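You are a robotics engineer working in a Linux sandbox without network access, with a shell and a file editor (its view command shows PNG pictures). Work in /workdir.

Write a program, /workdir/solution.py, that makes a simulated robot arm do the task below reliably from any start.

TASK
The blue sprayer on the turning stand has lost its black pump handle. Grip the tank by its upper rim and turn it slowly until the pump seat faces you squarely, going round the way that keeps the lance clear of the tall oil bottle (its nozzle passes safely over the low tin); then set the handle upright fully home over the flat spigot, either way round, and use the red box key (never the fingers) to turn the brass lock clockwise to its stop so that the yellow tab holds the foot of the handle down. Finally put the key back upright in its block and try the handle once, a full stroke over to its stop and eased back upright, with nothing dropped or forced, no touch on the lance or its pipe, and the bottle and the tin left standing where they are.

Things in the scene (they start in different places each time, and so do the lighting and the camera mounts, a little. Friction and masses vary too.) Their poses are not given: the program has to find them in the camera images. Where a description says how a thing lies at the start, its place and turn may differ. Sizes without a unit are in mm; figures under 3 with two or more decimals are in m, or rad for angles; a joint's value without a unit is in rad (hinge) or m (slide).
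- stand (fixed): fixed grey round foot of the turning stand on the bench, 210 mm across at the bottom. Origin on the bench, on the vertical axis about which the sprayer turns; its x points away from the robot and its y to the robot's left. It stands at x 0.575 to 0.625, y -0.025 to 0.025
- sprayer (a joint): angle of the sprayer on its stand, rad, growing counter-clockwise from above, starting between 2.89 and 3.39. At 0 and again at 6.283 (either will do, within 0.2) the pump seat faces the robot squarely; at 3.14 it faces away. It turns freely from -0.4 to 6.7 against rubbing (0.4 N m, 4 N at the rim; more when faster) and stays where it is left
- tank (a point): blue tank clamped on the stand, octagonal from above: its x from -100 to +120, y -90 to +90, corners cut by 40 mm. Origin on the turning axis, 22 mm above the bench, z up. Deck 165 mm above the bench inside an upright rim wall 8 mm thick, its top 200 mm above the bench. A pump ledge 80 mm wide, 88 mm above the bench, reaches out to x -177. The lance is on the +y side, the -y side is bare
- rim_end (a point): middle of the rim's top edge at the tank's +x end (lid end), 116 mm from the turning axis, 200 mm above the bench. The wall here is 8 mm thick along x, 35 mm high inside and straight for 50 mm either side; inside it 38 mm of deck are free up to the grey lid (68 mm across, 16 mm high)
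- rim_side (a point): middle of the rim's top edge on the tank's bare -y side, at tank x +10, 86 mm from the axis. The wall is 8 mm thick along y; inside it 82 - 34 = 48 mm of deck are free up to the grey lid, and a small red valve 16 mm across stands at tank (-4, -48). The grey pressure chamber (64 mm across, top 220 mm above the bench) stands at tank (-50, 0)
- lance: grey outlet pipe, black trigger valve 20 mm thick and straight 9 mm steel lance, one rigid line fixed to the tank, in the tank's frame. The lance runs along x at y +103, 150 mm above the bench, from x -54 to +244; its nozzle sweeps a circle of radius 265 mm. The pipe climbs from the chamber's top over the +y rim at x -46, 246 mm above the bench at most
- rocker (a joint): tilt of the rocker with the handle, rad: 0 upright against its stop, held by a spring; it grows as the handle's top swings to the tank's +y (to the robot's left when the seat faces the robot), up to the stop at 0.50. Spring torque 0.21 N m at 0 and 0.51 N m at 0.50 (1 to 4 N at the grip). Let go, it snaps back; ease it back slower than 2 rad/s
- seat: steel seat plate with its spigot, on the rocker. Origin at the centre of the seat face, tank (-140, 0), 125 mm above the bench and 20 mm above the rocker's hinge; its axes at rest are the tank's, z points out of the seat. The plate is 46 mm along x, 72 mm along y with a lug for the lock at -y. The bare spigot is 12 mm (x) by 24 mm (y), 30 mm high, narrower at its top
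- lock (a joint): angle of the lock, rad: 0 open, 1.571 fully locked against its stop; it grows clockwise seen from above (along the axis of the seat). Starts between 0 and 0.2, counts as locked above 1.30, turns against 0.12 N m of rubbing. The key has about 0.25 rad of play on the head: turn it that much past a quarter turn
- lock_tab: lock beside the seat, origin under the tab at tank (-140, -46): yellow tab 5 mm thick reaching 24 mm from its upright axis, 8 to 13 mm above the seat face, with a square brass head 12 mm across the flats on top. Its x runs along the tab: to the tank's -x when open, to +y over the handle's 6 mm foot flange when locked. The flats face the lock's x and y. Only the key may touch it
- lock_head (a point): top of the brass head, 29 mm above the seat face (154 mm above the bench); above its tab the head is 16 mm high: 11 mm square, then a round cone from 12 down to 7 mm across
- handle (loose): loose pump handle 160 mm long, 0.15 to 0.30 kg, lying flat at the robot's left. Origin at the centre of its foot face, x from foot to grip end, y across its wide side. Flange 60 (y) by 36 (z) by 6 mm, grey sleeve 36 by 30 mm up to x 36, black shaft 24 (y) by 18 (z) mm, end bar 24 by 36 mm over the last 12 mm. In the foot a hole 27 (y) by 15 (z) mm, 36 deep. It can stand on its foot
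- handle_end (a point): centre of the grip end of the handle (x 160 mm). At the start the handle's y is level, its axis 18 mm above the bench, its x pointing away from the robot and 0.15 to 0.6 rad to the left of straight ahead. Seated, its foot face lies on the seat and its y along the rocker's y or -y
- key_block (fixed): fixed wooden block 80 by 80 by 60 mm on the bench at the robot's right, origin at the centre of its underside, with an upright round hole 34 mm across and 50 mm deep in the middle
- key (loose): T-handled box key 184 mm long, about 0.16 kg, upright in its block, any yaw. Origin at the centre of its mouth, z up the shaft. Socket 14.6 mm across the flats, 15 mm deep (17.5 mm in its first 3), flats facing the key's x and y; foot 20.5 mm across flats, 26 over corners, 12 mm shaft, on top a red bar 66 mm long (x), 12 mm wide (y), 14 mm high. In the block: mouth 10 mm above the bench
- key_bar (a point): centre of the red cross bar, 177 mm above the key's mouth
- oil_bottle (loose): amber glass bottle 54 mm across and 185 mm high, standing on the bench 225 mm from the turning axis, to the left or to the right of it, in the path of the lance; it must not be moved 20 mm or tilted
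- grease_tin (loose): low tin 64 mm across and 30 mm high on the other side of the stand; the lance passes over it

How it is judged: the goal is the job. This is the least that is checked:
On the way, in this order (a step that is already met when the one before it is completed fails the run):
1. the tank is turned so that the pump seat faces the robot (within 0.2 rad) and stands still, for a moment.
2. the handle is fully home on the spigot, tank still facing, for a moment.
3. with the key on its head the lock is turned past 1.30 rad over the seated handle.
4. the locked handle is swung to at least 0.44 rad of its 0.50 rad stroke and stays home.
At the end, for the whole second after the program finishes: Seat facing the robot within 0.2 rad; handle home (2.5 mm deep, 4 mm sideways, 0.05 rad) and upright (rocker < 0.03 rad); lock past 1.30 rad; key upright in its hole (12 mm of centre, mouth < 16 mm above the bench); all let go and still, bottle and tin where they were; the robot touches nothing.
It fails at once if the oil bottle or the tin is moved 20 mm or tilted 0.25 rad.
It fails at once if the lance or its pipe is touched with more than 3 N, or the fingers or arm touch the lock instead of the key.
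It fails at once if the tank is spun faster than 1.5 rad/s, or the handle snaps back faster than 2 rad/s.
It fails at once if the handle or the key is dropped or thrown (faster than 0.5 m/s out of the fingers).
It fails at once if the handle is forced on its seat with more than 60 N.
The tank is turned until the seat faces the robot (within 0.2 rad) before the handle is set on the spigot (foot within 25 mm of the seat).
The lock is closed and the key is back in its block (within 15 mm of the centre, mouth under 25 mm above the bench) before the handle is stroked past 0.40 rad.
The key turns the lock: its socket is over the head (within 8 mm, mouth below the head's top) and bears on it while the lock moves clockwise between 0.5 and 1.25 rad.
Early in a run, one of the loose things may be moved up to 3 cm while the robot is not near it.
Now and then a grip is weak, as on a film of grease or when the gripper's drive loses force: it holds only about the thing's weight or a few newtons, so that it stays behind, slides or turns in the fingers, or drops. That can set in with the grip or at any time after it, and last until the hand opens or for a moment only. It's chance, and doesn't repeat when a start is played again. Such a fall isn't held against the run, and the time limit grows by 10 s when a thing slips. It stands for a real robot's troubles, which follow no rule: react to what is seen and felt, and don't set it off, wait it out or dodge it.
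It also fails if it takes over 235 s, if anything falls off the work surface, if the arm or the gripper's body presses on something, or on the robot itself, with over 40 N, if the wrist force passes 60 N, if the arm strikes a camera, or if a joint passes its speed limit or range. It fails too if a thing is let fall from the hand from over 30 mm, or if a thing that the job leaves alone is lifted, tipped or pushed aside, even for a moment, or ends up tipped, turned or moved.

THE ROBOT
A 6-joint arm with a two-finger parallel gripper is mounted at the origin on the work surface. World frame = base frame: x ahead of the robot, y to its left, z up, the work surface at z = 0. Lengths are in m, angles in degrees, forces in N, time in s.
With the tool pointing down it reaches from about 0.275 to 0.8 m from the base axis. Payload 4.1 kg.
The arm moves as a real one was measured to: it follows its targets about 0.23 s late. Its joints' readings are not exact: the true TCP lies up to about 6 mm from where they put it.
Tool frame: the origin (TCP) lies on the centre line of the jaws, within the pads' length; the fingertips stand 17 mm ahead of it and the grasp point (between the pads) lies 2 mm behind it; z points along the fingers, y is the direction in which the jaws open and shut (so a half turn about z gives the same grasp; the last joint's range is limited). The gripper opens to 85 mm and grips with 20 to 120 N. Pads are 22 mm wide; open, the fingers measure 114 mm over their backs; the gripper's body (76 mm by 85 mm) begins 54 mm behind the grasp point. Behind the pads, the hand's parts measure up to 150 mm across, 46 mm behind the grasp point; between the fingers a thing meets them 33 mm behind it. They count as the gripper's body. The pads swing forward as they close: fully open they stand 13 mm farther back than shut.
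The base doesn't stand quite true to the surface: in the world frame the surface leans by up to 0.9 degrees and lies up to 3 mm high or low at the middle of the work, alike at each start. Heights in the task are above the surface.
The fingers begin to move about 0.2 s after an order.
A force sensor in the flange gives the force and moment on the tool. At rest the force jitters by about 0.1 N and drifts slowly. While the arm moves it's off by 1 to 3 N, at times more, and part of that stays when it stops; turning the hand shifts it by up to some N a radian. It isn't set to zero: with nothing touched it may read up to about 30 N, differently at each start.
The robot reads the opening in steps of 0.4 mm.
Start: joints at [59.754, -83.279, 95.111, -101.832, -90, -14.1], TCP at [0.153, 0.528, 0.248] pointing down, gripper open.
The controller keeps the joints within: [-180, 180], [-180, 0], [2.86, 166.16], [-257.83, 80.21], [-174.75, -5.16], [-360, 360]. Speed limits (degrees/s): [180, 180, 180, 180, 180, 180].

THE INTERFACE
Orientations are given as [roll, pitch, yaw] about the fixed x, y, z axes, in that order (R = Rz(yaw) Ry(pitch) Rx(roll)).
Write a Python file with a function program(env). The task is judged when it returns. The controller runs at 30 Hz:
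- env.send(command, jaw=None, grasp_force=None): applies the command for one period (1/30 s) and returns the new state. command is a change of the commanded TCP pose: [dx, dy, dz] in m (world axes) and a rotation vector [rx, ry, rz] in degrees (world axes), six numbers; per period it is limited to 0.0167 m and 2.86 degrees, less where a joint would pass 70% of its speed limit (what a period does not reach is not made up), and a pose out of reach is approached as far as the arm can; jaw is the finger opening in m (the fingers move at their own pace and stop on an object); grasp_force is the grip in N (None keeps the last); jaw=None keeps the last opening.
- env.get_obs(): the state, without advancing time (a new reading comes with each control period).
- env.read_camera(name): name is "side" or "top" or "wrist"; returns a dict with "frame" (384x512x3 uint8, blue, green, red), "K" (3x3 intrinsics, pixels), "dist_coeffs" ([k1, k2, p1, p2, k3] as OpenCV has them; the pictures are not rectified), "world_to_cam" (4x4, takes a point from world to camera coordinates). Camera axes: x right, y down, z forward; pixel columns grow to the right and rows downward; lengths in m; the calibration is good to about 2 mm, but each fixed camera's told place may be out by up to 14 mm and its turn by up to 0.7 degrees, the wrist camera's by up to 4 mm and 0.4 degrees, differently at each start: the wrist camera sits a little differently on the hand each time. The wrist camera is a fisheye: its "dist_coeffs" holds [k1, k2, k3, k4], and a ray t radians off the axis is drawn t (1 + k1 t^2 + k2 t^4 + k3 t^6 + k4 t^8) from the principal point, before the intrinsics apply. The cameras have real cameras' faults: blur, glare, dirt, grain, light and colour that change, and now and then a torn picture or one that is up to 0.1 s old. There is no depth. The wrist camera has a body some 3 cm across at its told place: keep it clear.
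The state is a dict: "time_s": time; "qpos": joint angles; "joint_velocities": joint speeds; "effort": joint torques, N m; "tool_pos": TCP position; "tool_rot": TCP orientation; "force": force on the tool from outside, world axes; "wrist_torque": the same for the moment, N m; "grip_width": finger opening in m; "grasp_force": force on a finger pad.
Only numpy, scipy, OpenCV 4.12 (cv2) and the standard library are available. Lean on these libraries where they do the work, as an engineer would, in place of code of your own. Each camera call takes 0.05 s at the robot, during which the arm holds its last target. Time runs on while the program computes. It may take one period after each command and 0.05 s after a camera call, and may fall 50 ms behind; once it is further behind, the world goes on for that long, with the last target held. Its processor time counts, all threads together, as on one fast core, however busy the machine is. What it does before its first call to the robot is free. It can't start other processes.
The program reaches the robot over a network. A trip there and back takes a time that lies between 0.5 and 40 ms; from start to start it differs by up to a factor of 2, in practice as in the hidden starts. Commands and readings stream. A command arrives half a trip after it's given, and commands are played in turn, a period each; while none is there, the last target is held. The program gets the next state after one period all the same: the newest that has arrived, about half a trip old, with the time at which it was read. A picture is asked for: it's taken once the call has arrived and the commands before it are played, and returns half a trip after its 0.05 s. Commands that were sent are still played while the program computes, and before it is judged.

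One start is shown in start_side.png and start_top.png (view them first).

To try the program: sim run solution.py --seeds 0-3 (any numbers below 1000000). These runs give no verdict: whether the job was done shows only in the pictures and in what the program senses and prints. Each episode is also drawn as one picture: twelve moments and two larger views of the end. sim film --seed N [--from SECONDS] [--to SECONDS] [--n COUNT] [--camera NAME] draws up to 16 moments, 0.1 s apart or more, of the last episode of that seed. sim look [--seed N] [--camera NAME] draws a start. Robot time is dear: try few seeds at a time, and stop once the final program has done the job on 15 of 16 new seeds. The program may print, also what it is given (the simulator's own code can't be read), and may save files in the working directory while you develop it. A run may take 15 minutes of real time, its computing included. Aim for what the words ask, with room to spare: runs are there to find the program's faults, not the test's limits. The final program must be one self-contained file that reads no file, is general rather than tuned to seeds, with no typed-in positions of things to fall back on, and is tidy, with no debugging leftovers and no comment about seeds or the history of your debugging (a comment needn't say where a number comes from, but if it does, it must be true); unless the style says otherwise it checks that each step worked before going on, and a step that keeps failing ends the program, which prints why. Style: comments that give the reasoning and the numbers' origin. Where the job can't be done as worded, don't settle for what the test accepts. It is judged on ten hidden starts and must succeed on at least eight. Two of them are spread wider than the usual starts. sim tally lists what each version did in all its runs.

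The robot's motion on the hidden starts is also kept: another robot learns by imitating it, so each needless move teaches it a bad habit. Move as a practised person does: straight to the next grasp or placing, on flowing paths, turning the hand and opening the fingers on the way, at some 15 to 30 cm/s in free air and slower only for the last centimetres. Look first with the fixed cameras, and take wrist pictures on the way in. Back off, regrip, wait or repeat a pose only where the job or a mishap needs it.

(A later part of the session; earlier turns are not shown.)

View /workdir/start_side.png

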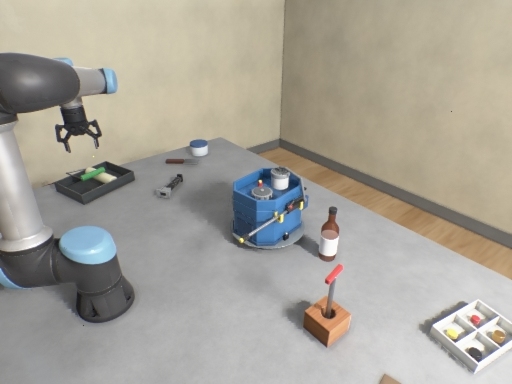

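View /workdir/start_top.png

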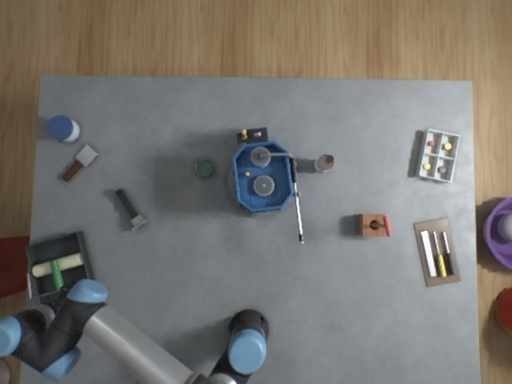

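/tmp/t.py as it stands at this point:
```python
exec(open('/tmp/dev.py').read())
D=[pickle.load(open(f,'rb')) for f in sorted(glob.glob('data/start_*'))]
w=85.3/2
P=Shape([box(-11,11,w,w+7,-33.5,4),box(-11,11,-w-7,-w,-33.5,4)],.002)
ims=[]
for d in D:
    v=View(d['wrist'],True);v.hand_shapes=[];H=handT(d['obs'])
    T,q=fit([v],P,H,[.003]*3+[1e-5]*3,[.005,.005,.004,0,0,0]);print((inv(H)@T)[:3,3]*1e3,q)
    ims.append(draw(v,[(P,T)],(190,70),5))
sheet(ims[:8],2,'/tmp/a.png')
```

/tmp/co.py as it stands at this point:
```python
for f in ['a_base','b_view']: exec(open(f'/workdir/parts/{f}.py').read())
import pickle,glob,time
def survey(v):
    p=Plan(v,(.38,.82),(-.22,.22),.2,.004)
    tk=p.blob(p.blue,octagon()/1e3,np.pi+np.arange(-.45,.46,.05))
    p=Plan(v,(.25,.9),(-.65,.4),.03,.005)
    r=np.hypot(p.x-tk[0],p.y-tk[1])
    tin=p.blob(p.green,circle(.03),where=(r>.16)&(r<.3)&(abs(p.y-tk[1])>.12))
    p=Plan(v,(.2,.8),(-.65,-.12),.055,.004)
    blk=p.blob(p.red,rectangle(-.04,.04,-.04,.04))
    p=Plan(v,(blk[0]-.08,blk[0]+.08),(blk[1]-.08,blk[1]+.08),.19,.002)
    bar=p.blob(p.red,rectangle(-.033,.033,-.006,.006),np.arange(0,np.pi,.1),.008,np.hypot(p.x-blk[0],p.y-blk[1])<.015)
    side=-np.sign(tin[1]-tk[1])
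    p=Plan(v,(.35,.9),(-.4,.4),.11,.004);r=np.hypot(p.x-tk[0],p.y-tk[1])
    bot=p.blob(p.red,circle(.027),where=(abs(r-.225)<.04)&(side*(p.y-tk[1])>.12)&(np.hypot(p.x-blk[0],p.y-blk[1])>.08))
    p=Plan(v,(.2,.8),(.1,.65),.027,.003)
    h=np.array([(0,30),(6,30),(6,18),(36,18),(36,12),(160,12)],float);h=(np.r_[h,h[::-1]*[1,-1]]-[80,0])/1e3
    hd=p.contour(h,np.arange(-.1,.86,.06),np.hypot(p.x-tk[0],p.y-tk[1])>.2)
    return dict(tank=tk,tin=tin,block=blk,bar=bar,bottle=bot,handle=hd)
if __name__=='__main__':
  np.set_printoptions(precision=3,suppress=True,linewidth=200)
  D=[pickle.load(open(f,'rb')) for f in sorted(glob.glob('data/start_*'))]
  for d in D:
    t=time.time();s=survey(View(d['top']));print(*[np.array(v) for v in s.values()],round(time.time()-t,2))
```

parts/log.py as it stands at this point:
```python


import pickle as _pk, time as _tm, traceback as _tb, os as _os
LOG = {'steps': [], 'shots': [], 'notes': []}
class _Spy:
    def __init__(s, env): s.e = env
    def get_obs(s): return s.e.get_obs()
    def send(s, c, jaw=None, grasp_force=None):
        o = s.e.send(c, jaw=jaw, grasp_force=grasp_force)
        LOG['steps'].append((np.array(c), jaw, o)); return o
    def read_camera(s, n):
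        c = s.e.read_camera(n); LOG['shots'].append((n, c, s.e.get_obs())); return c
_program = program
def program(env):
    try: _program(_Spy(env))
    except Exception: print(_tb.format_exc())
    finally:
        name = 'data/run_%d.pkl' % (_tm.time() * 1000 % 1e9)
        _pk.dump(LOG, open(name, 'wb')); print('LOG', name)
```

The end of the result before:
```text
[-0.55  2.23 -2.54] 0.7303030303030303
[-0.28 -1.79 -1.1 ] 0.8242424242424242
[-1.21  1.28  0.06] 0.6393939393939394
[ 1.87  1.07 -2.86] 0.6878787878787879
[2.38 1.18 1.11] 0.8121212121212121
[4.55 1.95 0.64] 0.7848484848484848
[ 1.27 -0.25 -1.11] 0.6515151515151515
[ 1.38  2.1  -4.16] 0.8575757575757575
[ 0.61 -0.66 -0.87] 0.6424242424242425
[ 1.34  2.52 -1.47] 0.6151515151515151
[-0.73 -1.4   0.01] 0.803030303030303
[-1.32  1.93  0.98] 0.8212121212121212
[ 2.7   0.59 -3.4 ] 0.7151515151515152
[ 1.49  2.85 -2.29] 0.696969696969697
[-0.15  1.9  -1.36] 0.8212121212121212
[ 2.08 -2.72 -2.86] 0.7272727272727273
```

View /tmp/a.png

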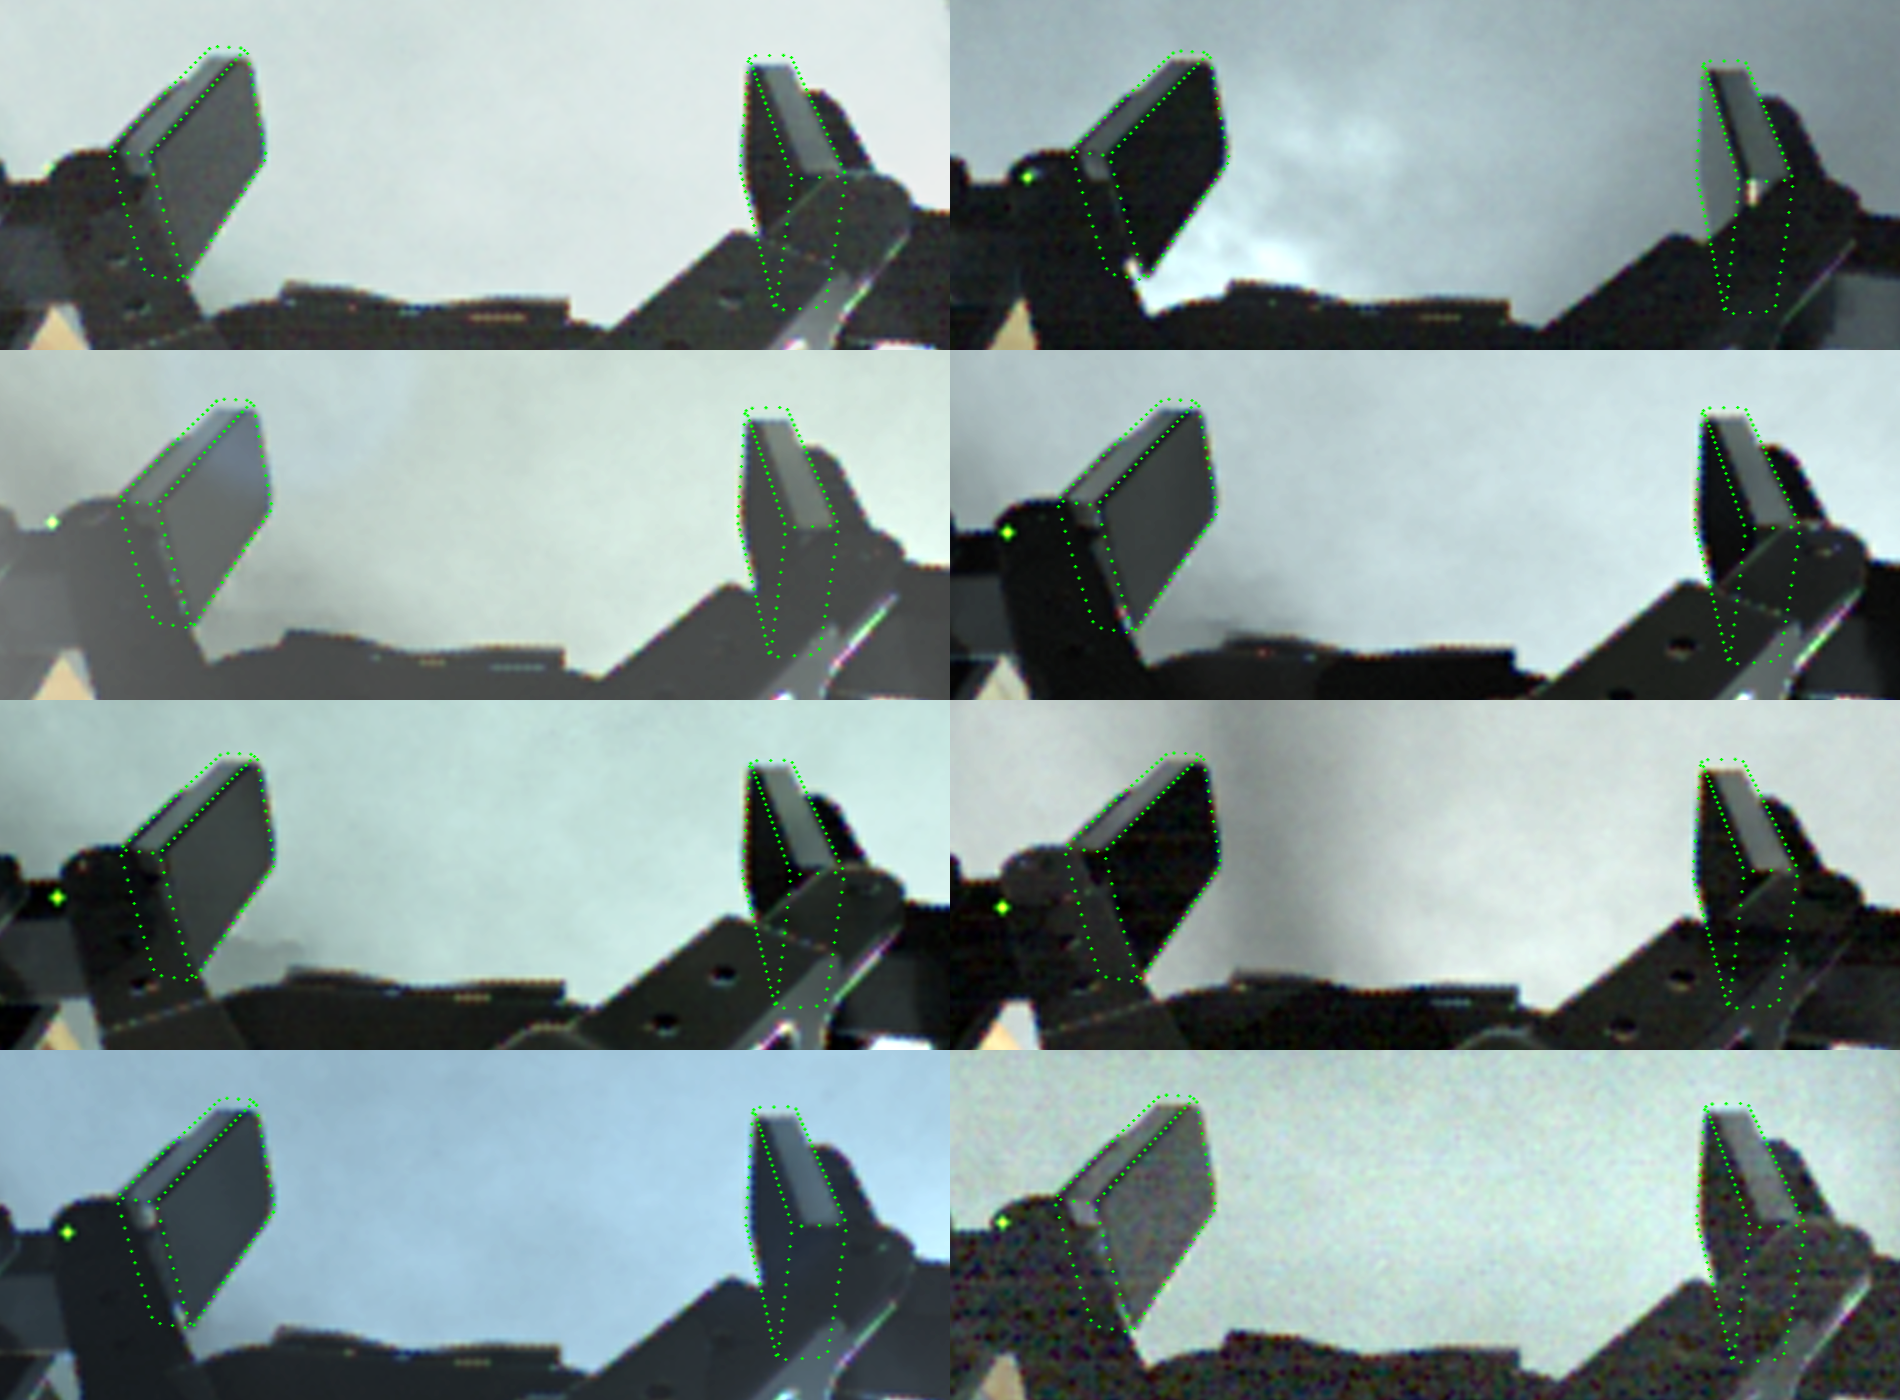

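```bash
cd /workdir; cat > /tmp/t.py <<'E'
exec(open('/tmp/dev.py').read())
D=[pickle.load(open(f,'rb')) for f in sorted(glob.glob('data/start_*'))]
V=[View(d['wrist'],True) for d in D]
for v in V:v.hand_shapes=[]
def pads(w,hx,t,tip,back=-24): return Shape([box(-hx,hx,w,w+t,back,tip,'hs'),box(-hx,hx,-w-t,-w,back,tip,'hs')],.0015)
res=[]
for w in [42.65]:
 for hx in [9.5,10,10.5,11]:
  for t in [6.5,7.5]:
   for tip in [1,2,3,4,5]:
    P=pads(w,hx,t,tip);o=[];sc=[]
    for d,v in zip(D,V):
        H=handT(d['obs'])
        T,q=fit([v],P,H,[.003]*3+[1e-5]*3,[.005,.005,.004,0,0,0]);o.append((inv(H)@T)[:3,3]*1e3)
        sc.append(Edges(v,P,T,[],2).support(np.zeros((1,6)))[0])
    print(w,hx,t,tip,round(np.mean(sc),4),np.mean(o,0),np.std(o,0))
E
python3 /tmp/t.py
```

```text
42.65 9.5 6.5 1 0.5506 [0.88 1.16 1.62] [1.63 1.67 1.74]
42.65 9.5 6.5 2 0.544 [0.65 1.2  0.74] [1.6  1.64 1.73]
42.65 9.5 6.5 3 0.5437 [ 0.87  1.18 -0.34] [1.62 1.67 1.72]
42.65 9.5 6.5 4 0.5391 [ 0.87  1.19 -1.32] [1.64 1.67 1.73]
42.65 9.5 6.5 5 0.5373 [ 0.92  1.17 -2.31] [1.58 1.67 1.73]
42.65 9.5 7.5 1 0.5614 [0.41 0.97 2.03] [1.6  1.65 1.69]
42.65 9.5 7.5 2 0.5589 [0.4  0.96 1.06] [1.61 1.65 1.68]
42.65 9.5 7.5 3 0.5538 [0.39 0.97 0.08] [1.61 1.65 1.69]
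42.65 9.5 7.5 4 0.5489 [ 0.39  0.97 -0.9 ] [1.61 1.65 1.7 ]
42.65 9.5 7.5 5 0.5464 [ 0.38  0.97 -1.87] [1.6  1.65 1.69]
42.65 10 6.5 1 0.5608 [0.84 1.12 1.3 ] [1.68 1.64 1.66]
42.65 10 6.5 2 0.557 [0.85 1.13 0.35] [1.69 1.64 1.65]
42.65 10 6.5 3 0.5525 [ 0.87  1.13 -0.61] [1.69 1.64 1.67]
42.65 10 6.5 4 0.5485 [ 0.88  1.14 -1.6 ] [1.67 1.64 1.66]
42.65 10 6.5 5 0.5454 [ 0.88  1.14 -2.56] [1.69 1.64 1.66]
42.65 10 7.5 1 0.5632 [0.26 0.93 1.71] [1.63 1.65 1.67]
42.65 10 7.5 2 0.5603 [0.25 0.92 0.74] [1.63 1.65 1.67]
42.65 10 7.5 3 0.5554 [ 0.25  0.92 -0.24] [1.62 1.65 1.67]
42.65 10 7.5 4 0.5511 [ 0.26  0.92 -1.21] [1.63 1.65 1.67]
42.65 10 7.5 5 0.5484 [ 0.25  0.92 -2.18] [1.62 1.65 1.68]
42.65 10.5 6.5 1 0.5541 [0.87 1.06 1.27] [1.66 1.65 1.65]
42.65 10.5 6.5 2 0.5509 [0.89 1.07 0.29] [1.66 1.65 1.66]
42.65 10.5 6.5 3 0.5467 [ 0.92  1.06 -0.65] [1.65 1.65 1.68]
42.65 10.5 6.5 4 0.5422 [ 0.95  1.07 -1.57] [1.64 1.65 1.68]
42.65 10.5 6.5 5 0.5388 [ 0.99  1.06 -2.51] [1.64 1.65 1.7 ]
42.65 10.5 7.5 1 0.5617 [0.19 0.86 1.34] [1.64 1.64 1.68]
42.65 10.5 7.5 2 0.5589 [0.2  0.85 0.37] [1.63 1.63 1.68]
42.65 10.5 7.5 3 0.5548 [ 0.22  0.84 -0.62] [1.61 1.63 1.68]
42.65 10.5 7.5 4 0.5511 [ 0.22  0.83 -1.59] [1.62 1.64 1.67]
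42.65 10.5 7.5 5 0.5487 [ 0.22  0.83 -2.56] [1.63 1.63 1.67]
42.65 11 6.5 1 0.5419 [1.08 0.99 1.57] [1.56 1.64 1.67]
42.65 11 6.5 2 0.5393 [1.11 0.98 0.66] [1.56 1.64 1.69]
42.65 11 6.5 3 0.537 [ 1.14  0.98 -0.28] [1.57 1.64 1.64]
42.65 11 6.5 4 0.5344 [ 1.18  0.97 -1.19] [1.54 1.63 1.64]
42.65 11 6.5 5 0.5325 [ 1.19  0.97 -2.12] [1.55 1.64 1.66]
42.65 11 7.5 1 0.5459 [0.19 0.8  1.03] [1.68 1.66 1.69]
42.65 11 7.5 2 0.544 [0.21 0.79 0.06] [1.69 1.66 1.68]
42.65 11 7.5 3 0.5439 [ 0.2   0.74 -0.94] [1.58 1.63 1.63]
42.65 11 7.5 4 0.541 [ 0.23  0.71 -1.88] [1.56 1.64 1.63]
42.65 11 7.5 5 0.5391 [ 0.25  0.71 -2.81] [1.55 1.64 1.64]
```

```bash
cd /workdir; cat > parts/d_models.py <<'E'


# ---------------------------------------------------------------- the things (sizes from the task)
def hand_shape(opening):
    """Rough hull of the gripper in the tool frame: what it hides from the wrist camera."""
    w = 500 * opening
    tip = 18 - 13 * (opening / 0.085) ** 3  # the pads swing back 13 mm, mostly when nearly open
    solids = [box(-38, 38, -45, 45, -110, -66, ""), box(-22, 22, -45, 45, -70, -50, "")]
    for side in (1, -1):
        solids += [box(-12, 12, *sorted((side * w, side * (w + 15))), tip - 40, tip, ""),
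                   box(-21, 21, *sorted((side * (w - 3), side * 75)), -70, tip - 35, "")]
    return Shape(solids)


# The fully open pads as they look to the wrist camera, sized on pictures of them.
PADS = Shape([box(-10.2, 10.2, 42.65, 50.15, -24, 3, "hs"),
              box(-10.2, 10.2, -50.15, -42.65, -24, 3, "hs")], 0.0015)
# The tank's frame is taken down to the bench. The second solid is the rim's inner edge.
TANK = Shape([Solid(octagon(), 30, 200, "h"), Solid(octagon(8), 199.9, 200, "h"),
              Solid(circle(33, -50), 165, 220, "")], 0.005)
HANDLE = Shape([box(0, 6, -30, 30, -18, 18), box(6, 36, -18, 18, -15, 15),
                box(36, 148, -12, 12, -9, 9), box(148, 160, -12, 12, -18, 18)])
KEY = Shape([box(-33, 33, -6, 6, 170, 184), Solid(circle(6), 20, 170, "r"),
             box(-10.25, 10.25, -10.25, 10.25, 0, 18)], 0.002)
BLOCK = Shape([box(-40, 40, -40, 40, 0, 60, "hs"), Solid(circle(17), 59.9, 60, "h")], 0.004)
E
cat >> /tmp/dev.py <<'E'
exec(open('/workdir/parts/d_models.py').read())
def wrist_views(L):
    out=[];X=np.eye(4)
    for n,c,o in L['shots']:
        if n!='wrist':continue
        H=handT(o);v=View(c,True,H);v.hand_shapes=[];v.obs=o
        if not out:
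            T,q=fit([v],PADS,H,[.003]*3+[1e-5]*3,[.005,.005,.004,0,0,0]);X=inv(H)@T;mount=v.T@H;print('X',X[:3,3]*1e3)
        v.T=mount@X@inv(H);v.hand_shapes=[(hand_shape(o['grip_width']),H)];out.append(v)
    return out
def pr(T,q=0):
    e=Rotation.from_matrix(T[:3,:3]).as_euler('xyz',degrees=True);print('  ',T[:3,3]*1e3,e,round(q,2))
E
cat > /tmp/t.py <<'E'
exec(open('/tmp/dev.py').read())
exec('def survey'+open('/tmp/co.py').read().split('def survey')[1].split('if __name')[0])
ims=[]
for f in ['data/run_215593908.pkl','data/run_215592367.pkl']:
    L=pickle.load(open(f,'rb'));V=wrist_views(L);s=survey(View(L['shots'][2][1]))
    x,y,t,_=s['tank']
    for i in [1,2,3]:
        t0=time.time();T,q=fit([V[i]],TANK,frame((x,y,0),t),[.02,.02,.005,.015,.015,.1],[.025,.025,0,0,0,.1]);pr(T,q);print(time.time()-t0)
        if i==1:ims.append(draw(V[i],[(TANK,T)],160,3))
    x,y,t,_=s['handle']
    for i in [4,5]:
        T,q=fit([V[i]],HANDLE,frame((x,y,.018),t)@frame((-.08,0,0)),[.02,.02,.005,.015,.015,.1],[.025,.025,0,0,0,.1]);pr(T,q)
        if i==5:ims.append(draw(V[i],[(HANDLE,T)],160,3))
    x,y,t,_=s['bar']
    for i in [6,7]:
        B,q=fit([V[i]],BLOCK,frame((x,y,0)),[.02,.02,.005,.015,.015,.1],[.03,.03,0,0,0,.1]);pr(B,q)
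        T,q=fit([V[i]],KEY,B@frame((0,0,.01),t),[.003,.003,.002,.015,.015,.1],[.006,.006,0,0,0,.4],[(BLOCK,B)]);pr(T,q)
        ims.append(draw(V[i],[(KEY,T),(BLOCK,B)],120,4))
sheet(ims,4,'/tmp/a.png')
E
python3 /tmp/t.py
```

View /tmp/a.png

```text
X [-1.37  2.37 -1.5 ]
   [562.55 -13.49   3.08] [ -1.1   -0.26 166.73] 0.94
0.11159300804138184
   [562.58 -16.06   3.64] [ -0.37  -0.18 166.97] 0.89
0.08445453643798828
   [562.86 -18.32   4.03] [  0.2   -0.09 166.5 ] 0.96
0.03659534454345703
   [317.25 376.34  17.83] [ 0.04  0.09 33.29] 0.48
   [331.13 339.55  11.32] [-2.07  0.58 33.71] 0.88
   [ 551.36 -424.      3.  ] [-0.04 -0.39 -0.26] 0.92
   [ 551.05 -423.67   10.83] [-0.36 -0.33 22.32] 0.96
   [ 552.28 -423.92    2.52] [-0.14 -1.25 -0.59] 0.88
   [ 549.21 -413.3    14.07] [-0.21 -0.18 58.11] 0.69
X [-0.79 -1.66 -0.54]
   [551.68 -46.88   3.09] [   0.05    0.9  -166.83] 0.96
0.13866019248962402
   [555.36 -47.95   1.05] [   0.6     1.16 -167.18] 0.93
0.05380964279174805
   [548.94 -46.89   1.38] [  -0.2    -0.07 -166.89] 0.89
0.034842729568481445
   [505.28 284.49  17.24] [-0.02  0.05  0.67] 0.29
   [507.78 231.05  21.35] [0.26 0.03 6.79] 0.92
   [ 428.09 -506.12   -1.44] [ 0.12 -0.17 -0.45] 0.85
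   [ 429.61 -503.47    6.9 ] [-0.31 -0.66 77.19] 0.94
   [ 429.23 -506.09    0.92] [ 0.32 -0.35 -0.72] 0.85
   [ 430.3  -503.14    7.07] [-0.36 -0.63 78.01] 0.9
```

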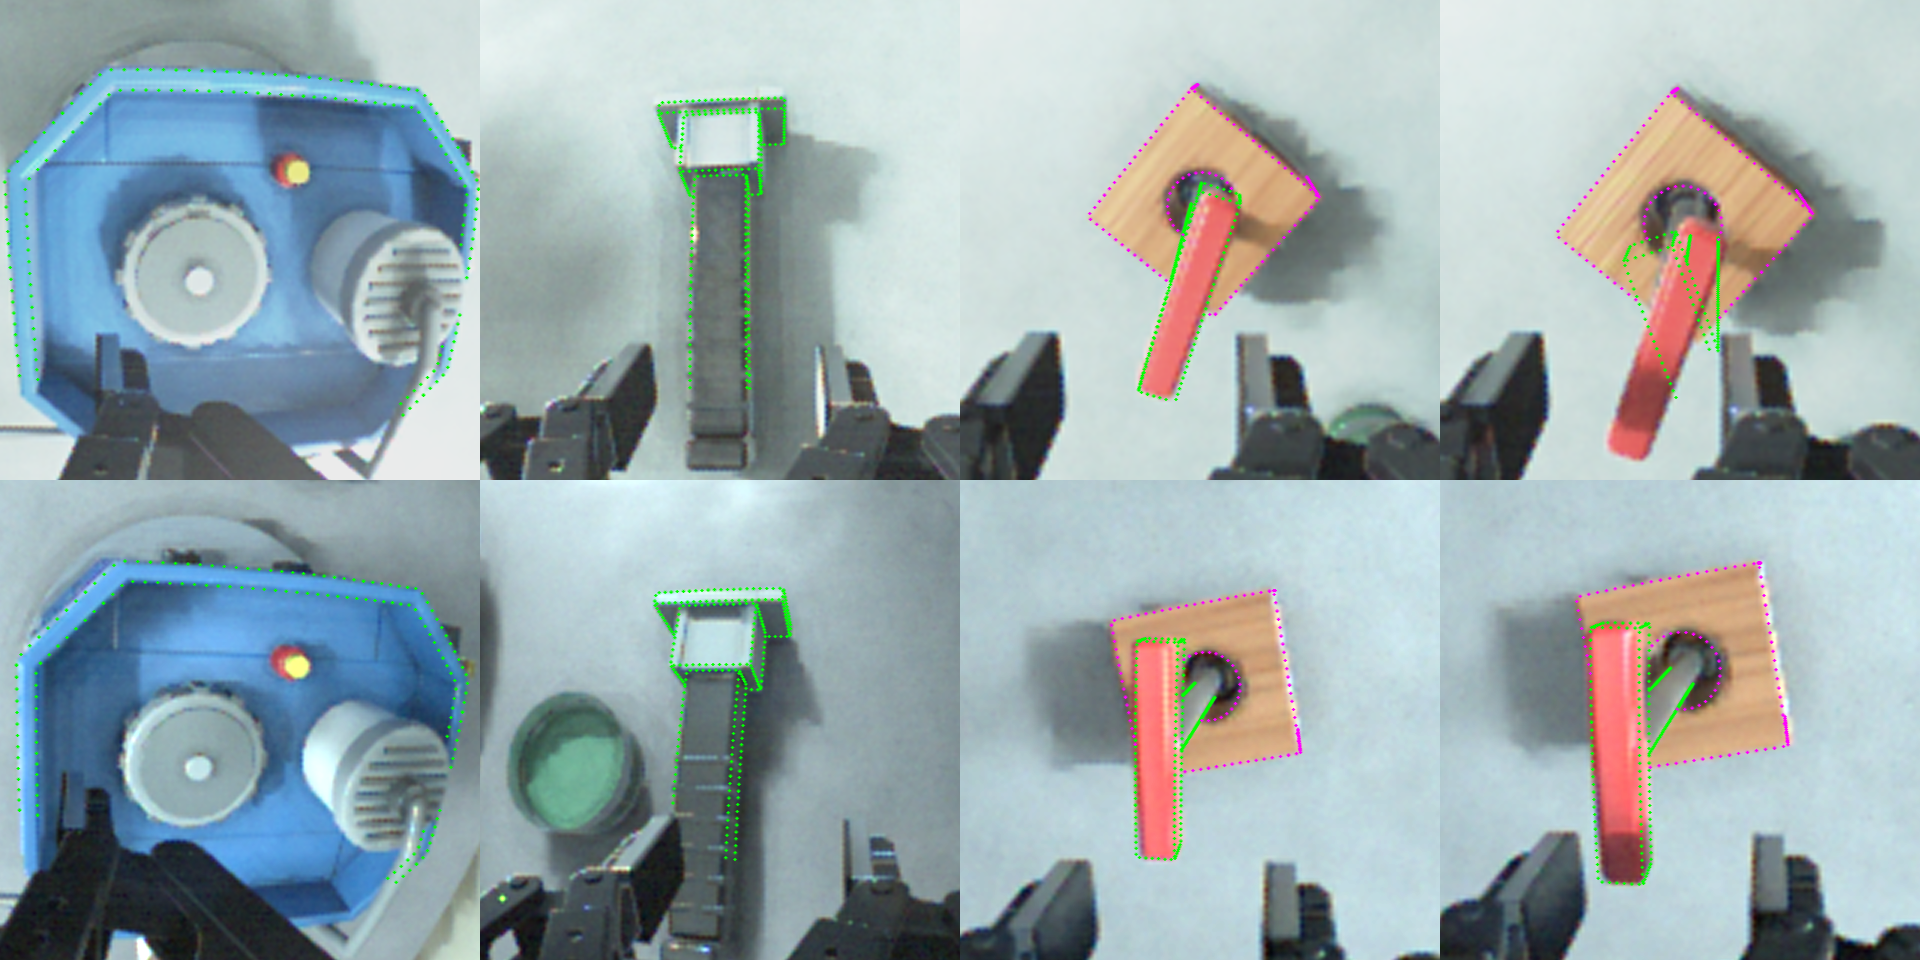

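```bash
cd /workdir; cat > /tmp/t.py <<'E'
exec(open('/tmp/dev.py').read())
for f in ['data/run_215593908.pkl','data/run_215592367.pkl']:
    L=pickle.load(open(f,'rb'))
    for n,c,o in L['shots']:
        if n=='wrist':
            R=handT(o)[:3,:3];print(o['tool_rot'],o['force'],R.T@o['force'],o['wrist_torque'],R.T@o['wrist_torque'],o['qpos'])
E
python3 /tmp/t.py
python3 - <<'E'
s=open('/workdir/parts/d_models.py').read()
s=s.replace('box(-38, 38, -45, 45, -110, -66, ""), box(-22, 22, -45, 45, -70, -50, "")','box(-38, 38, -45, 45, -110, -88, ""), box(-21, 21, -45, 45, -88, -66, "")')
open('/workdir/parts/d_models.py','w').write(s)
s=open('/tmp/ex1.py').read().split('def program')[0]
s+='''
def program(env):
    a=Arm(env);H=a.T(a.pose);v=View(env.read_camera('wrist'),True);v.hand_shapes=[]
    T,q=fit([v],PADS,H,[.003]*3+[1e-5]*3,[.005,.005,.004,0,0,0]);mount=v.T@T
    def look():
        v=View(env.read_camera('wrist'),True);H=a.T(a.pose);v.T=mount@inv(H);v.hand_shapes=[(hand_shape(a.obs['grip_width']),H)];return v
    env.read_camera('side');s=survey(View(env.read_camera('top')))
    x,y,t,_=s['tank'];e=np.array([x+.116*np.cos(t),y+.116*np.sin(t)]);print(x,y,t)
    a.go([*e,.28,t-np.pi/2,0,0],.035)
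    T,q=fit([look()],TANK,frame((x,y,0),t),[.02,.02,.005,.003,.003,.1],[.035,.035,0,0,0,.1]);t=heading(T)%(2*np.pi)
    c=apply(T,[0,0,.2]);print(c,t,q)
    def at(t,r=0,z=0): return np.array([c[0]+(.116+r)*np.cos(t),c[1]+(.116+r)*np.sin(t),c[2]-.005+z,t-np.pi/2,0,0])
    a.go(at(t,0,.03),wait=0);a.go(at(t))
    F0=a.obs['force'].copy();M0=a.obs['wrist_torque'].copy()
    def rep(s):
        R=frame(yaw=a.pose[3]+np.pi/2)[:3,:3];print(s,np.round(R.T@(a.obs['force']-F0),1),np.round(R.T@(a.obs['wrist_torque']-M0),2),np.round(R.T@(a.obs['tool_pos']-a.pose[:3])*1e3,2),round(a.obs['grip_width'],4),round(a.obs['grasp_force'],1))
    for i in range(30):
        a.step(a.pose,0.,25)
        if i%3==0:rep('close')
    for r,z in [(.001,0),(-.001,0),(0,0),(0,.001),(0,0)]:
        a.go(at(t,r,z));rep((r,z))
    d=1 if s['tin'][1]<y else -1
    goal=(2*np.pi if d>0 else 0)+d*.62;r=z=0;w=0
    while d*(goal-t)>0:
        R=frame(yaw=t)[:3,:3];F=R.T@(a.obs['force']-F0)
        r+=np.clip(F[0]*1e-4,-.005,.005)*DT*2;z+=np.clip(F[2]*1e-4,-.005,.005)*DT*2
        w=min(w+.02,.5 if d*(goal-t)>.6 else .06);t+=d*w*DT;a.step(at(t,r,z))
        if len(LOG['steps'])%15==0:rep('%.2f %.1f %.1f'%(t,r*1e3,z*1e3))
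        if abs(F[1])>14 and d*(goal-t)<.6 or norm(F)>35: rep('stop %.3f'%t);break
    t1=t
    for i in range(60):
        t=t1+(goal-d*.62-t1)*(i+1)/60;a.step(at(t,r,z))
    a.go(a.pose);a.go(a.pose,.035)
    a.go(at(t,r,.1));look()
    Y=np.pi*d+(0 if d<0 else 0)
    a.go([c[0]-.14,c[1],.34,Y,0,0]);look()
    a.go([c[0]-.14,c[1]-.046,.31,Y,0,0],.012);look()
    a.go([c[0]-.14,c[1]-.046,.31,Y+np.pi/2,0,0],.012);look()
    a.go([c[0]-.14,c[1],.29,Y,.87,0],.024);look();print(a.obs['qpos'])
    a.go([c[0]-.14,c[1],.26,Y,.87,0],.024);look();env.read_camera('side');env.read_camera('top')
'''
open('/tmp/ex2.py','w').write(s)
E
(cat parts/[a-d]_*.py; sed -n '/^def survey/,/return dict/p' /tmp/co.py; cat /tmp/ex2.py parts/log.py) > ex.py; time sim run ex.py --seeds 13
```

```text
[180.    -0.    73.85] [ 3.22  5.93 -9.9 ] [6.59 1.44 9.91] [ 0.15 -0.19 -0.06] [-0.14  0.2   0.06] [  59.75  -83.28   95.11 -101.83  -90.    -14.1 ]
[180.    -0.    75.68] [  2.38   6.28 -10.13] [ 6.68  0.75 10.13] [ 0.15 -0.18 -0.05] [-0.14  0.19  0.05] [-16.21 -96.09 103.3  -97.21 -90.   -91.89]
[180.    -0.    75.67] [ 2.86  6.32 -9.82] [6.83 1.21 9.82] [ 0.16 -0.18 -0.08] [-0.14  0.2   0.08] [ -16.22  -95.09  108.34 -103.25  -90.    -91.89]
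[180.    -0.   179.99] [-10.32  -6.    -9.91] [10.31 -6.    9.91] [-0.15  0.32 -0.07] [0.15 0.32 0.07] [ -16.22  -96.36  100.6   -94.24  -90.   -196.21]
[-180.    -29.79 -147.92] [ -6.94 -11.2   -4.06] [ 8.25 -5.81  9.4 ] [ 0.18 -0.54  0.01] [ 0.12 -0.56  0.06] [  31.78  -60.37   61.86  -61.7   -90.15 -180.26]
[-180.    -29.8  -147.92] [ -7.22 -11.12  -3.79] [ 8.55 -5.58  9.27] [ 0.17 -0.55 -0.01] [ 0.12 -0.55  0.08] [  31.8   -51.03   70.43  -79.61  -90.14 -180.25]
[ 180.    -0.  -139.9] [ -6.61 -12.36 -10.08] [13.02 -5.19 10.08] [-0.37  0.27 -0.12] [0.11 0.44 0.12] [ -48.85  -62.8    66.4   -93.6   -90.   -268.95]
[-180.     -0.   -139.89] [ -6.57 -13.05  -9.45] [13.43 -5.75  9.45] [-0.4   0.27 -0.09] [0.13 0.47 0.09] [ -48.85  -62.27   70.73  -98.46  -90.   -268.95]
[180.    -0.    73.85] [ 0.79 -5.86 -2.42] [-5.41  2.38  2.42] [-0.07  0.01 -0.07] [-0.01 -0.07  0.07] [  59.75  -83.28   95.11 -101.83  -90.    -14.1 ]
[180.    -0.   104.32] [ 3.28 -2.14 -2.38] [-2.89  2.65  2.38] [-0.07 -0.02 -0.06] [-0.   -0.07  0.06] [ -25.41 -100.2   106.77  -96.57  -90.   -129.73]
[-180.     -0.    104.33] [ 2.94 -2.39 -2.54] [-3.04  2.26  2.54] [-0.07 -0.02 -0.05] [ 0.   -0.07  0.05] [ -25.41  -99.24  111.92 -102.67  -90.   -129.74]
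[180.    -0.   179.99] [ 0.57  6.32 -2.71] [-0.57  6.32  2.71] [-0.   -0.05 -0.12] [ 0.   -0.05  0.12] [ -25.41 -100.44  104.04  -93.59  -90.   -205.4 ]
[-180.    -29.79 -171.98] [ 2.43  6.45 -5.81] [-5.76  6.05  3.4 ] [ 0.05 -0.9  -0.13] [-0.   -0.9   0.15] [  12.19  -47.85   41.4   -53.82  -87.93 -176.38]
[ 180.    -29.79 -171.97] [ 2.44  7.42 -5.67] [-5.81  7.01  3.2 ] [ 0.06 -0.89 -0.12] [-0.   -0.89  0.14] [  12.01  -40.25   51.2   -71.22  -88.02 -176.54]
[180.    -0.   -99.79] [-8.7   5.52 -2.17] [-3.96  9.51  2.17] [ 0.04  0.04 -0.16] [-0.05 -0.03  0.16] [ -61.19  -71.49   78.76  -97.27  -90.   -321.4 ]
[180.     0.   -99.79] [-8.66  5.84 -2.21] [-4.28  9.53  2.21] [ 0.03  0.04 -0.16] [-0.04 -0.03  0.16] [ -61.19  -70.69   82.85 -102.16  -90.   -321.4 ]
seed 13: ran (43.27 s, 0.22 s of it while the program computed)
  peaks (forces smoothed over 0.04 s; joint_speed as a share of its limit): {'wrist_N': 29.16, 'joint_speed': 0.39}
  printed:
    0.5280000000000001 0.1280000000000003 3.091592653589793
    [0.51696173 0.12623525 0.19959108] 3.024812821898539 0.8516483516483516
    close [ 0. -0. -0.] [-0.01  0.    0.01] [-0.02 -0.01  0.09] 0.0352 0.0
    close [-0.   0.   0.1] [ 0.01 -0.01  0.  ] [-0.01  0.01  0.03] 0.0352 0.0
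    close [-0.2 -0.1  0. ] [ 0.01  0.   -0.  ] [-0.01 -0.    0.03] 0.0316 0.0
    close [-0.3 -0.1 -0. ] [ 0.   -0.01 -0.01] [-0.02 -0.02  0.03] 0.0166 0.0
    close [-7.2 -1.5 -2.6] [-0.28  1.88 -0.02] [-0.45  0.    0.12] 0.0075 35.6
    close [-7.1 -1.3 -3.5] [-0.25  1.91 -0.01] [-0.47 -0.    0.13] 0.0075 35.3
    close [-6.9 -1.3 -3.3] [-0.24  1.9  -0.02] [-0.48  0.01  0.14] 0.0075 35.3
    close [-6.9 -1.4 -3.4] [-0.25  1.89 -0.03] [-0.46 -0.01  0.13] 0.0075 35.3
    close [-7.1 -1.3 -3.4] [-0.24  1.9  -0.01] [-0.47  0.    0.15] 0.0075 35.3
    close [-7.2 -1.3 -3.4] [-0.24  1.9  -0.02] [-0.47 -0.    0.15] 0.0075 35.3
    (0.001, 0) [-23.4  -3.7 -14. ] [-0.87  5.85 -0.01] [-1.27 -0.    0.16] 0.0075 33.7
    (-0.001, 0) [8.5 2.1 7.2] [ 0.51 -1.95 -0.02] [0.3  0.04 0.13] 0.0075 36.7
    (0, 0) [-7.6 -1.2 -3.5] [-0.24  1.86  0.  ] [-0.47  0.01  0.14] 0.0075 35.5
    (0, 0.001) [-18.   -3.6 -22.6] [-0.9   4.64 -0.  ] [-0.41  0.01 -0.71] 0.0075 32.2
    (0, 0) [-7.8 -1.2 -3.4] [-0.25  1.89 -0.  ] [-0.46 -0.01  0.13] 0.0075 35.4
    3.09 -0.5 -0.2 [-2.2 -2.6  1.6] [-0.57  0.41 -0.17] [-0.15 -4.88  0.27] 0.0075 36.1
    3.29 -0.5 0.1 [ 1.5 -3.   0.6] [-0.6  -0.29 -0.23] [ -0.82 -12.16  -0.06] 0.0075 35.9
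    3.54 -0.4 -0.0 [ 1.1 -1.1 -1.6] [-0.28 -0.14 -0.22] [ -0.97 -13.11  -0.08] 0.0075 35.7
    3.79 -0.2 -0.2 [ 1.5  0.3 -3.5] [-0.02 -0.12 -0.16] [ -1.03 -13.15  -0.11] 0.0075 35.8
    4.04 -0.0 -0.5 [ 2.8  0.6 -0.6] [ 0.07 -0.27 -0.12] [ -1.06 -13.07   0.03] 0.0075 36.1
    4.29 0.2 -0.6 [ 2.3  2.6 -1. ] [ 0.14 -0.06 -0.06] [ -1.11 -13.05   0.11] 0.0075 36.3
    4.54 0.4 -0.6 [2.7 2.9 1. ] [ 0.13  0.17 -0.04] [ -1.16 -13.03   0.15] 0.0075 36.4
    4.79 0.6 -0.5 [0.9 2.8 1.3] [ 0.16  0.6  -0.02] [ -1.25 -13.02   0.15] 0.0075 36.4
    5.04 0.7 -0.4 [1.1 2.2 1.2] [ 0.12  0.78 -0.03] [ -1.29 -13.02   0.14] 0.0075 36.5
    5.29 0.8 -0.2 [0.8 1.6 2.3] [ 0.14  0.95 -0.08] [ -1.31 -13.02   0.13] 0.0075 36.6
    5.54 1.0 0.1 [2.3 1.4 3.5] [ 0.12  1.14 -0.14] [ -1.33 -13.02   0.11] 0.0075 36.8
    5.79 1.0 0.4 [0.8 0.1 3.6] [ 0.12  1.33 -0.21] [ -1.29 -13.04   0.09] 0.0075 37.0
    6.04 1.1 0.7 [ 0.4 -1.8  2.6] [ 0.1   1.3  -0.31] [ -1.27 -13.13   0.06] 0.0075 37.3
    6.29 1.2 0.9 [ 1.8 -1.7  1.7] [ 0.04  1.29 -0.42] [ -1.28 -13.27   0.04] 0.0075 37.6
    6.34 1.2 1.1 [-0.6 -1.2  1.7] [ 0.16  1.7  -0.4 ] [-0.44 -1.96 -0.05] 0.0075 37.5
    6.37 1.2 1.3 [ 0.2 -1.2  0.3] [ 0.17  1.37 -0.42] [-0.41 -1.63 -0.11] 0.0075 37.3
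    6.40 1.3 1.3 [ 0.1 -2.   0.4] [ 0.15  1.39 -0.42] [-0.45 -1.65 -0.14] 0.0075 37.3
    6.43 1.3 1.3 [ 0.5 -2.3 -0.1] [ 0.15  1.36 -0.44] [-0.43 -1.66 -0.13] 0.0075 37.3
    6.46 1.3 1.3 [ 0.4 -2.   0.3] [ 0.12  1.44 -0.44] [-0.44 -1.66 -0.1 ] 0.0075 37.4
    6.49 1.3 1.4 [-0.3 -2.   0.4] [ 0.12  1.42 -0.45] [-0.44 -1.67 -0.12] 0.0075 37.4
    6.52 1.3 1.4 [ 0.3 -2.1  0.2] [ 0.11  1.37 -0.48] [-0.43 -1.7  -0.13] 0.0075 37.4
    6.55 1.3 1.4 [-0.1 -2.1  0.3] [ 0.11  1.43 -0.48] [-0.46 -1.69 -0.12] 0.0075 37.4
    6.58 1.3 1.4 [ 0.5 -2.4 -0.1] [ 0.08  1.39 -0.5 ] [-0.45 -1.72 -0.13] 0.0075 37.4
    6.61 1.3 1.4 [-0.1 -2.8  0.2] [ 0.08  1.38 -0.5 ] [-0.43 -1.74 -0.1 ] 0.0075 37.4
    6.64 1.3 1.4 [-0.7 -2.9  0.2] [ 0.05  1.31 -0.5 ] [-0.42 -1.75 -0.1 ] 0.0075 37.5
    6.67 1.3 1.4 [ 0.  -3.2  0.3] [ 0.03  1.28 -0.51] [-0.42 -1.77 -0.08] 0.0075 37.5
    6.70 1.3 1.4 [ 0.2 -2.6  0.2] [ 0.03  1.29 -0.53] [-0.41 -1.8  -0.07] 0.0075 37.4
    6.73 1.4 1.5 [ 0.6 -6.6 -0.6] [-0.78  1.12 -0.6 ] [-0.43 -1.93 -0.07] 0.0075 37.8
    stop 6.738 [  2.1 -16.6  -2.2] [-3.06  0.85 -0.89] [-0.5  -3.09 -0.02] 0.0075 42.1
    [  -2.51299289 -128.24583083  145.73296111 -157.29341595  -88.06888432
     -181.63128799]
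    LOG data/run_215924494.pkl
seed 13 drawn, picture: /workdir/pics/film_20_13.png
1 run

real	2m6.317s
user	0m0.080s
sys	0m0.019s
```

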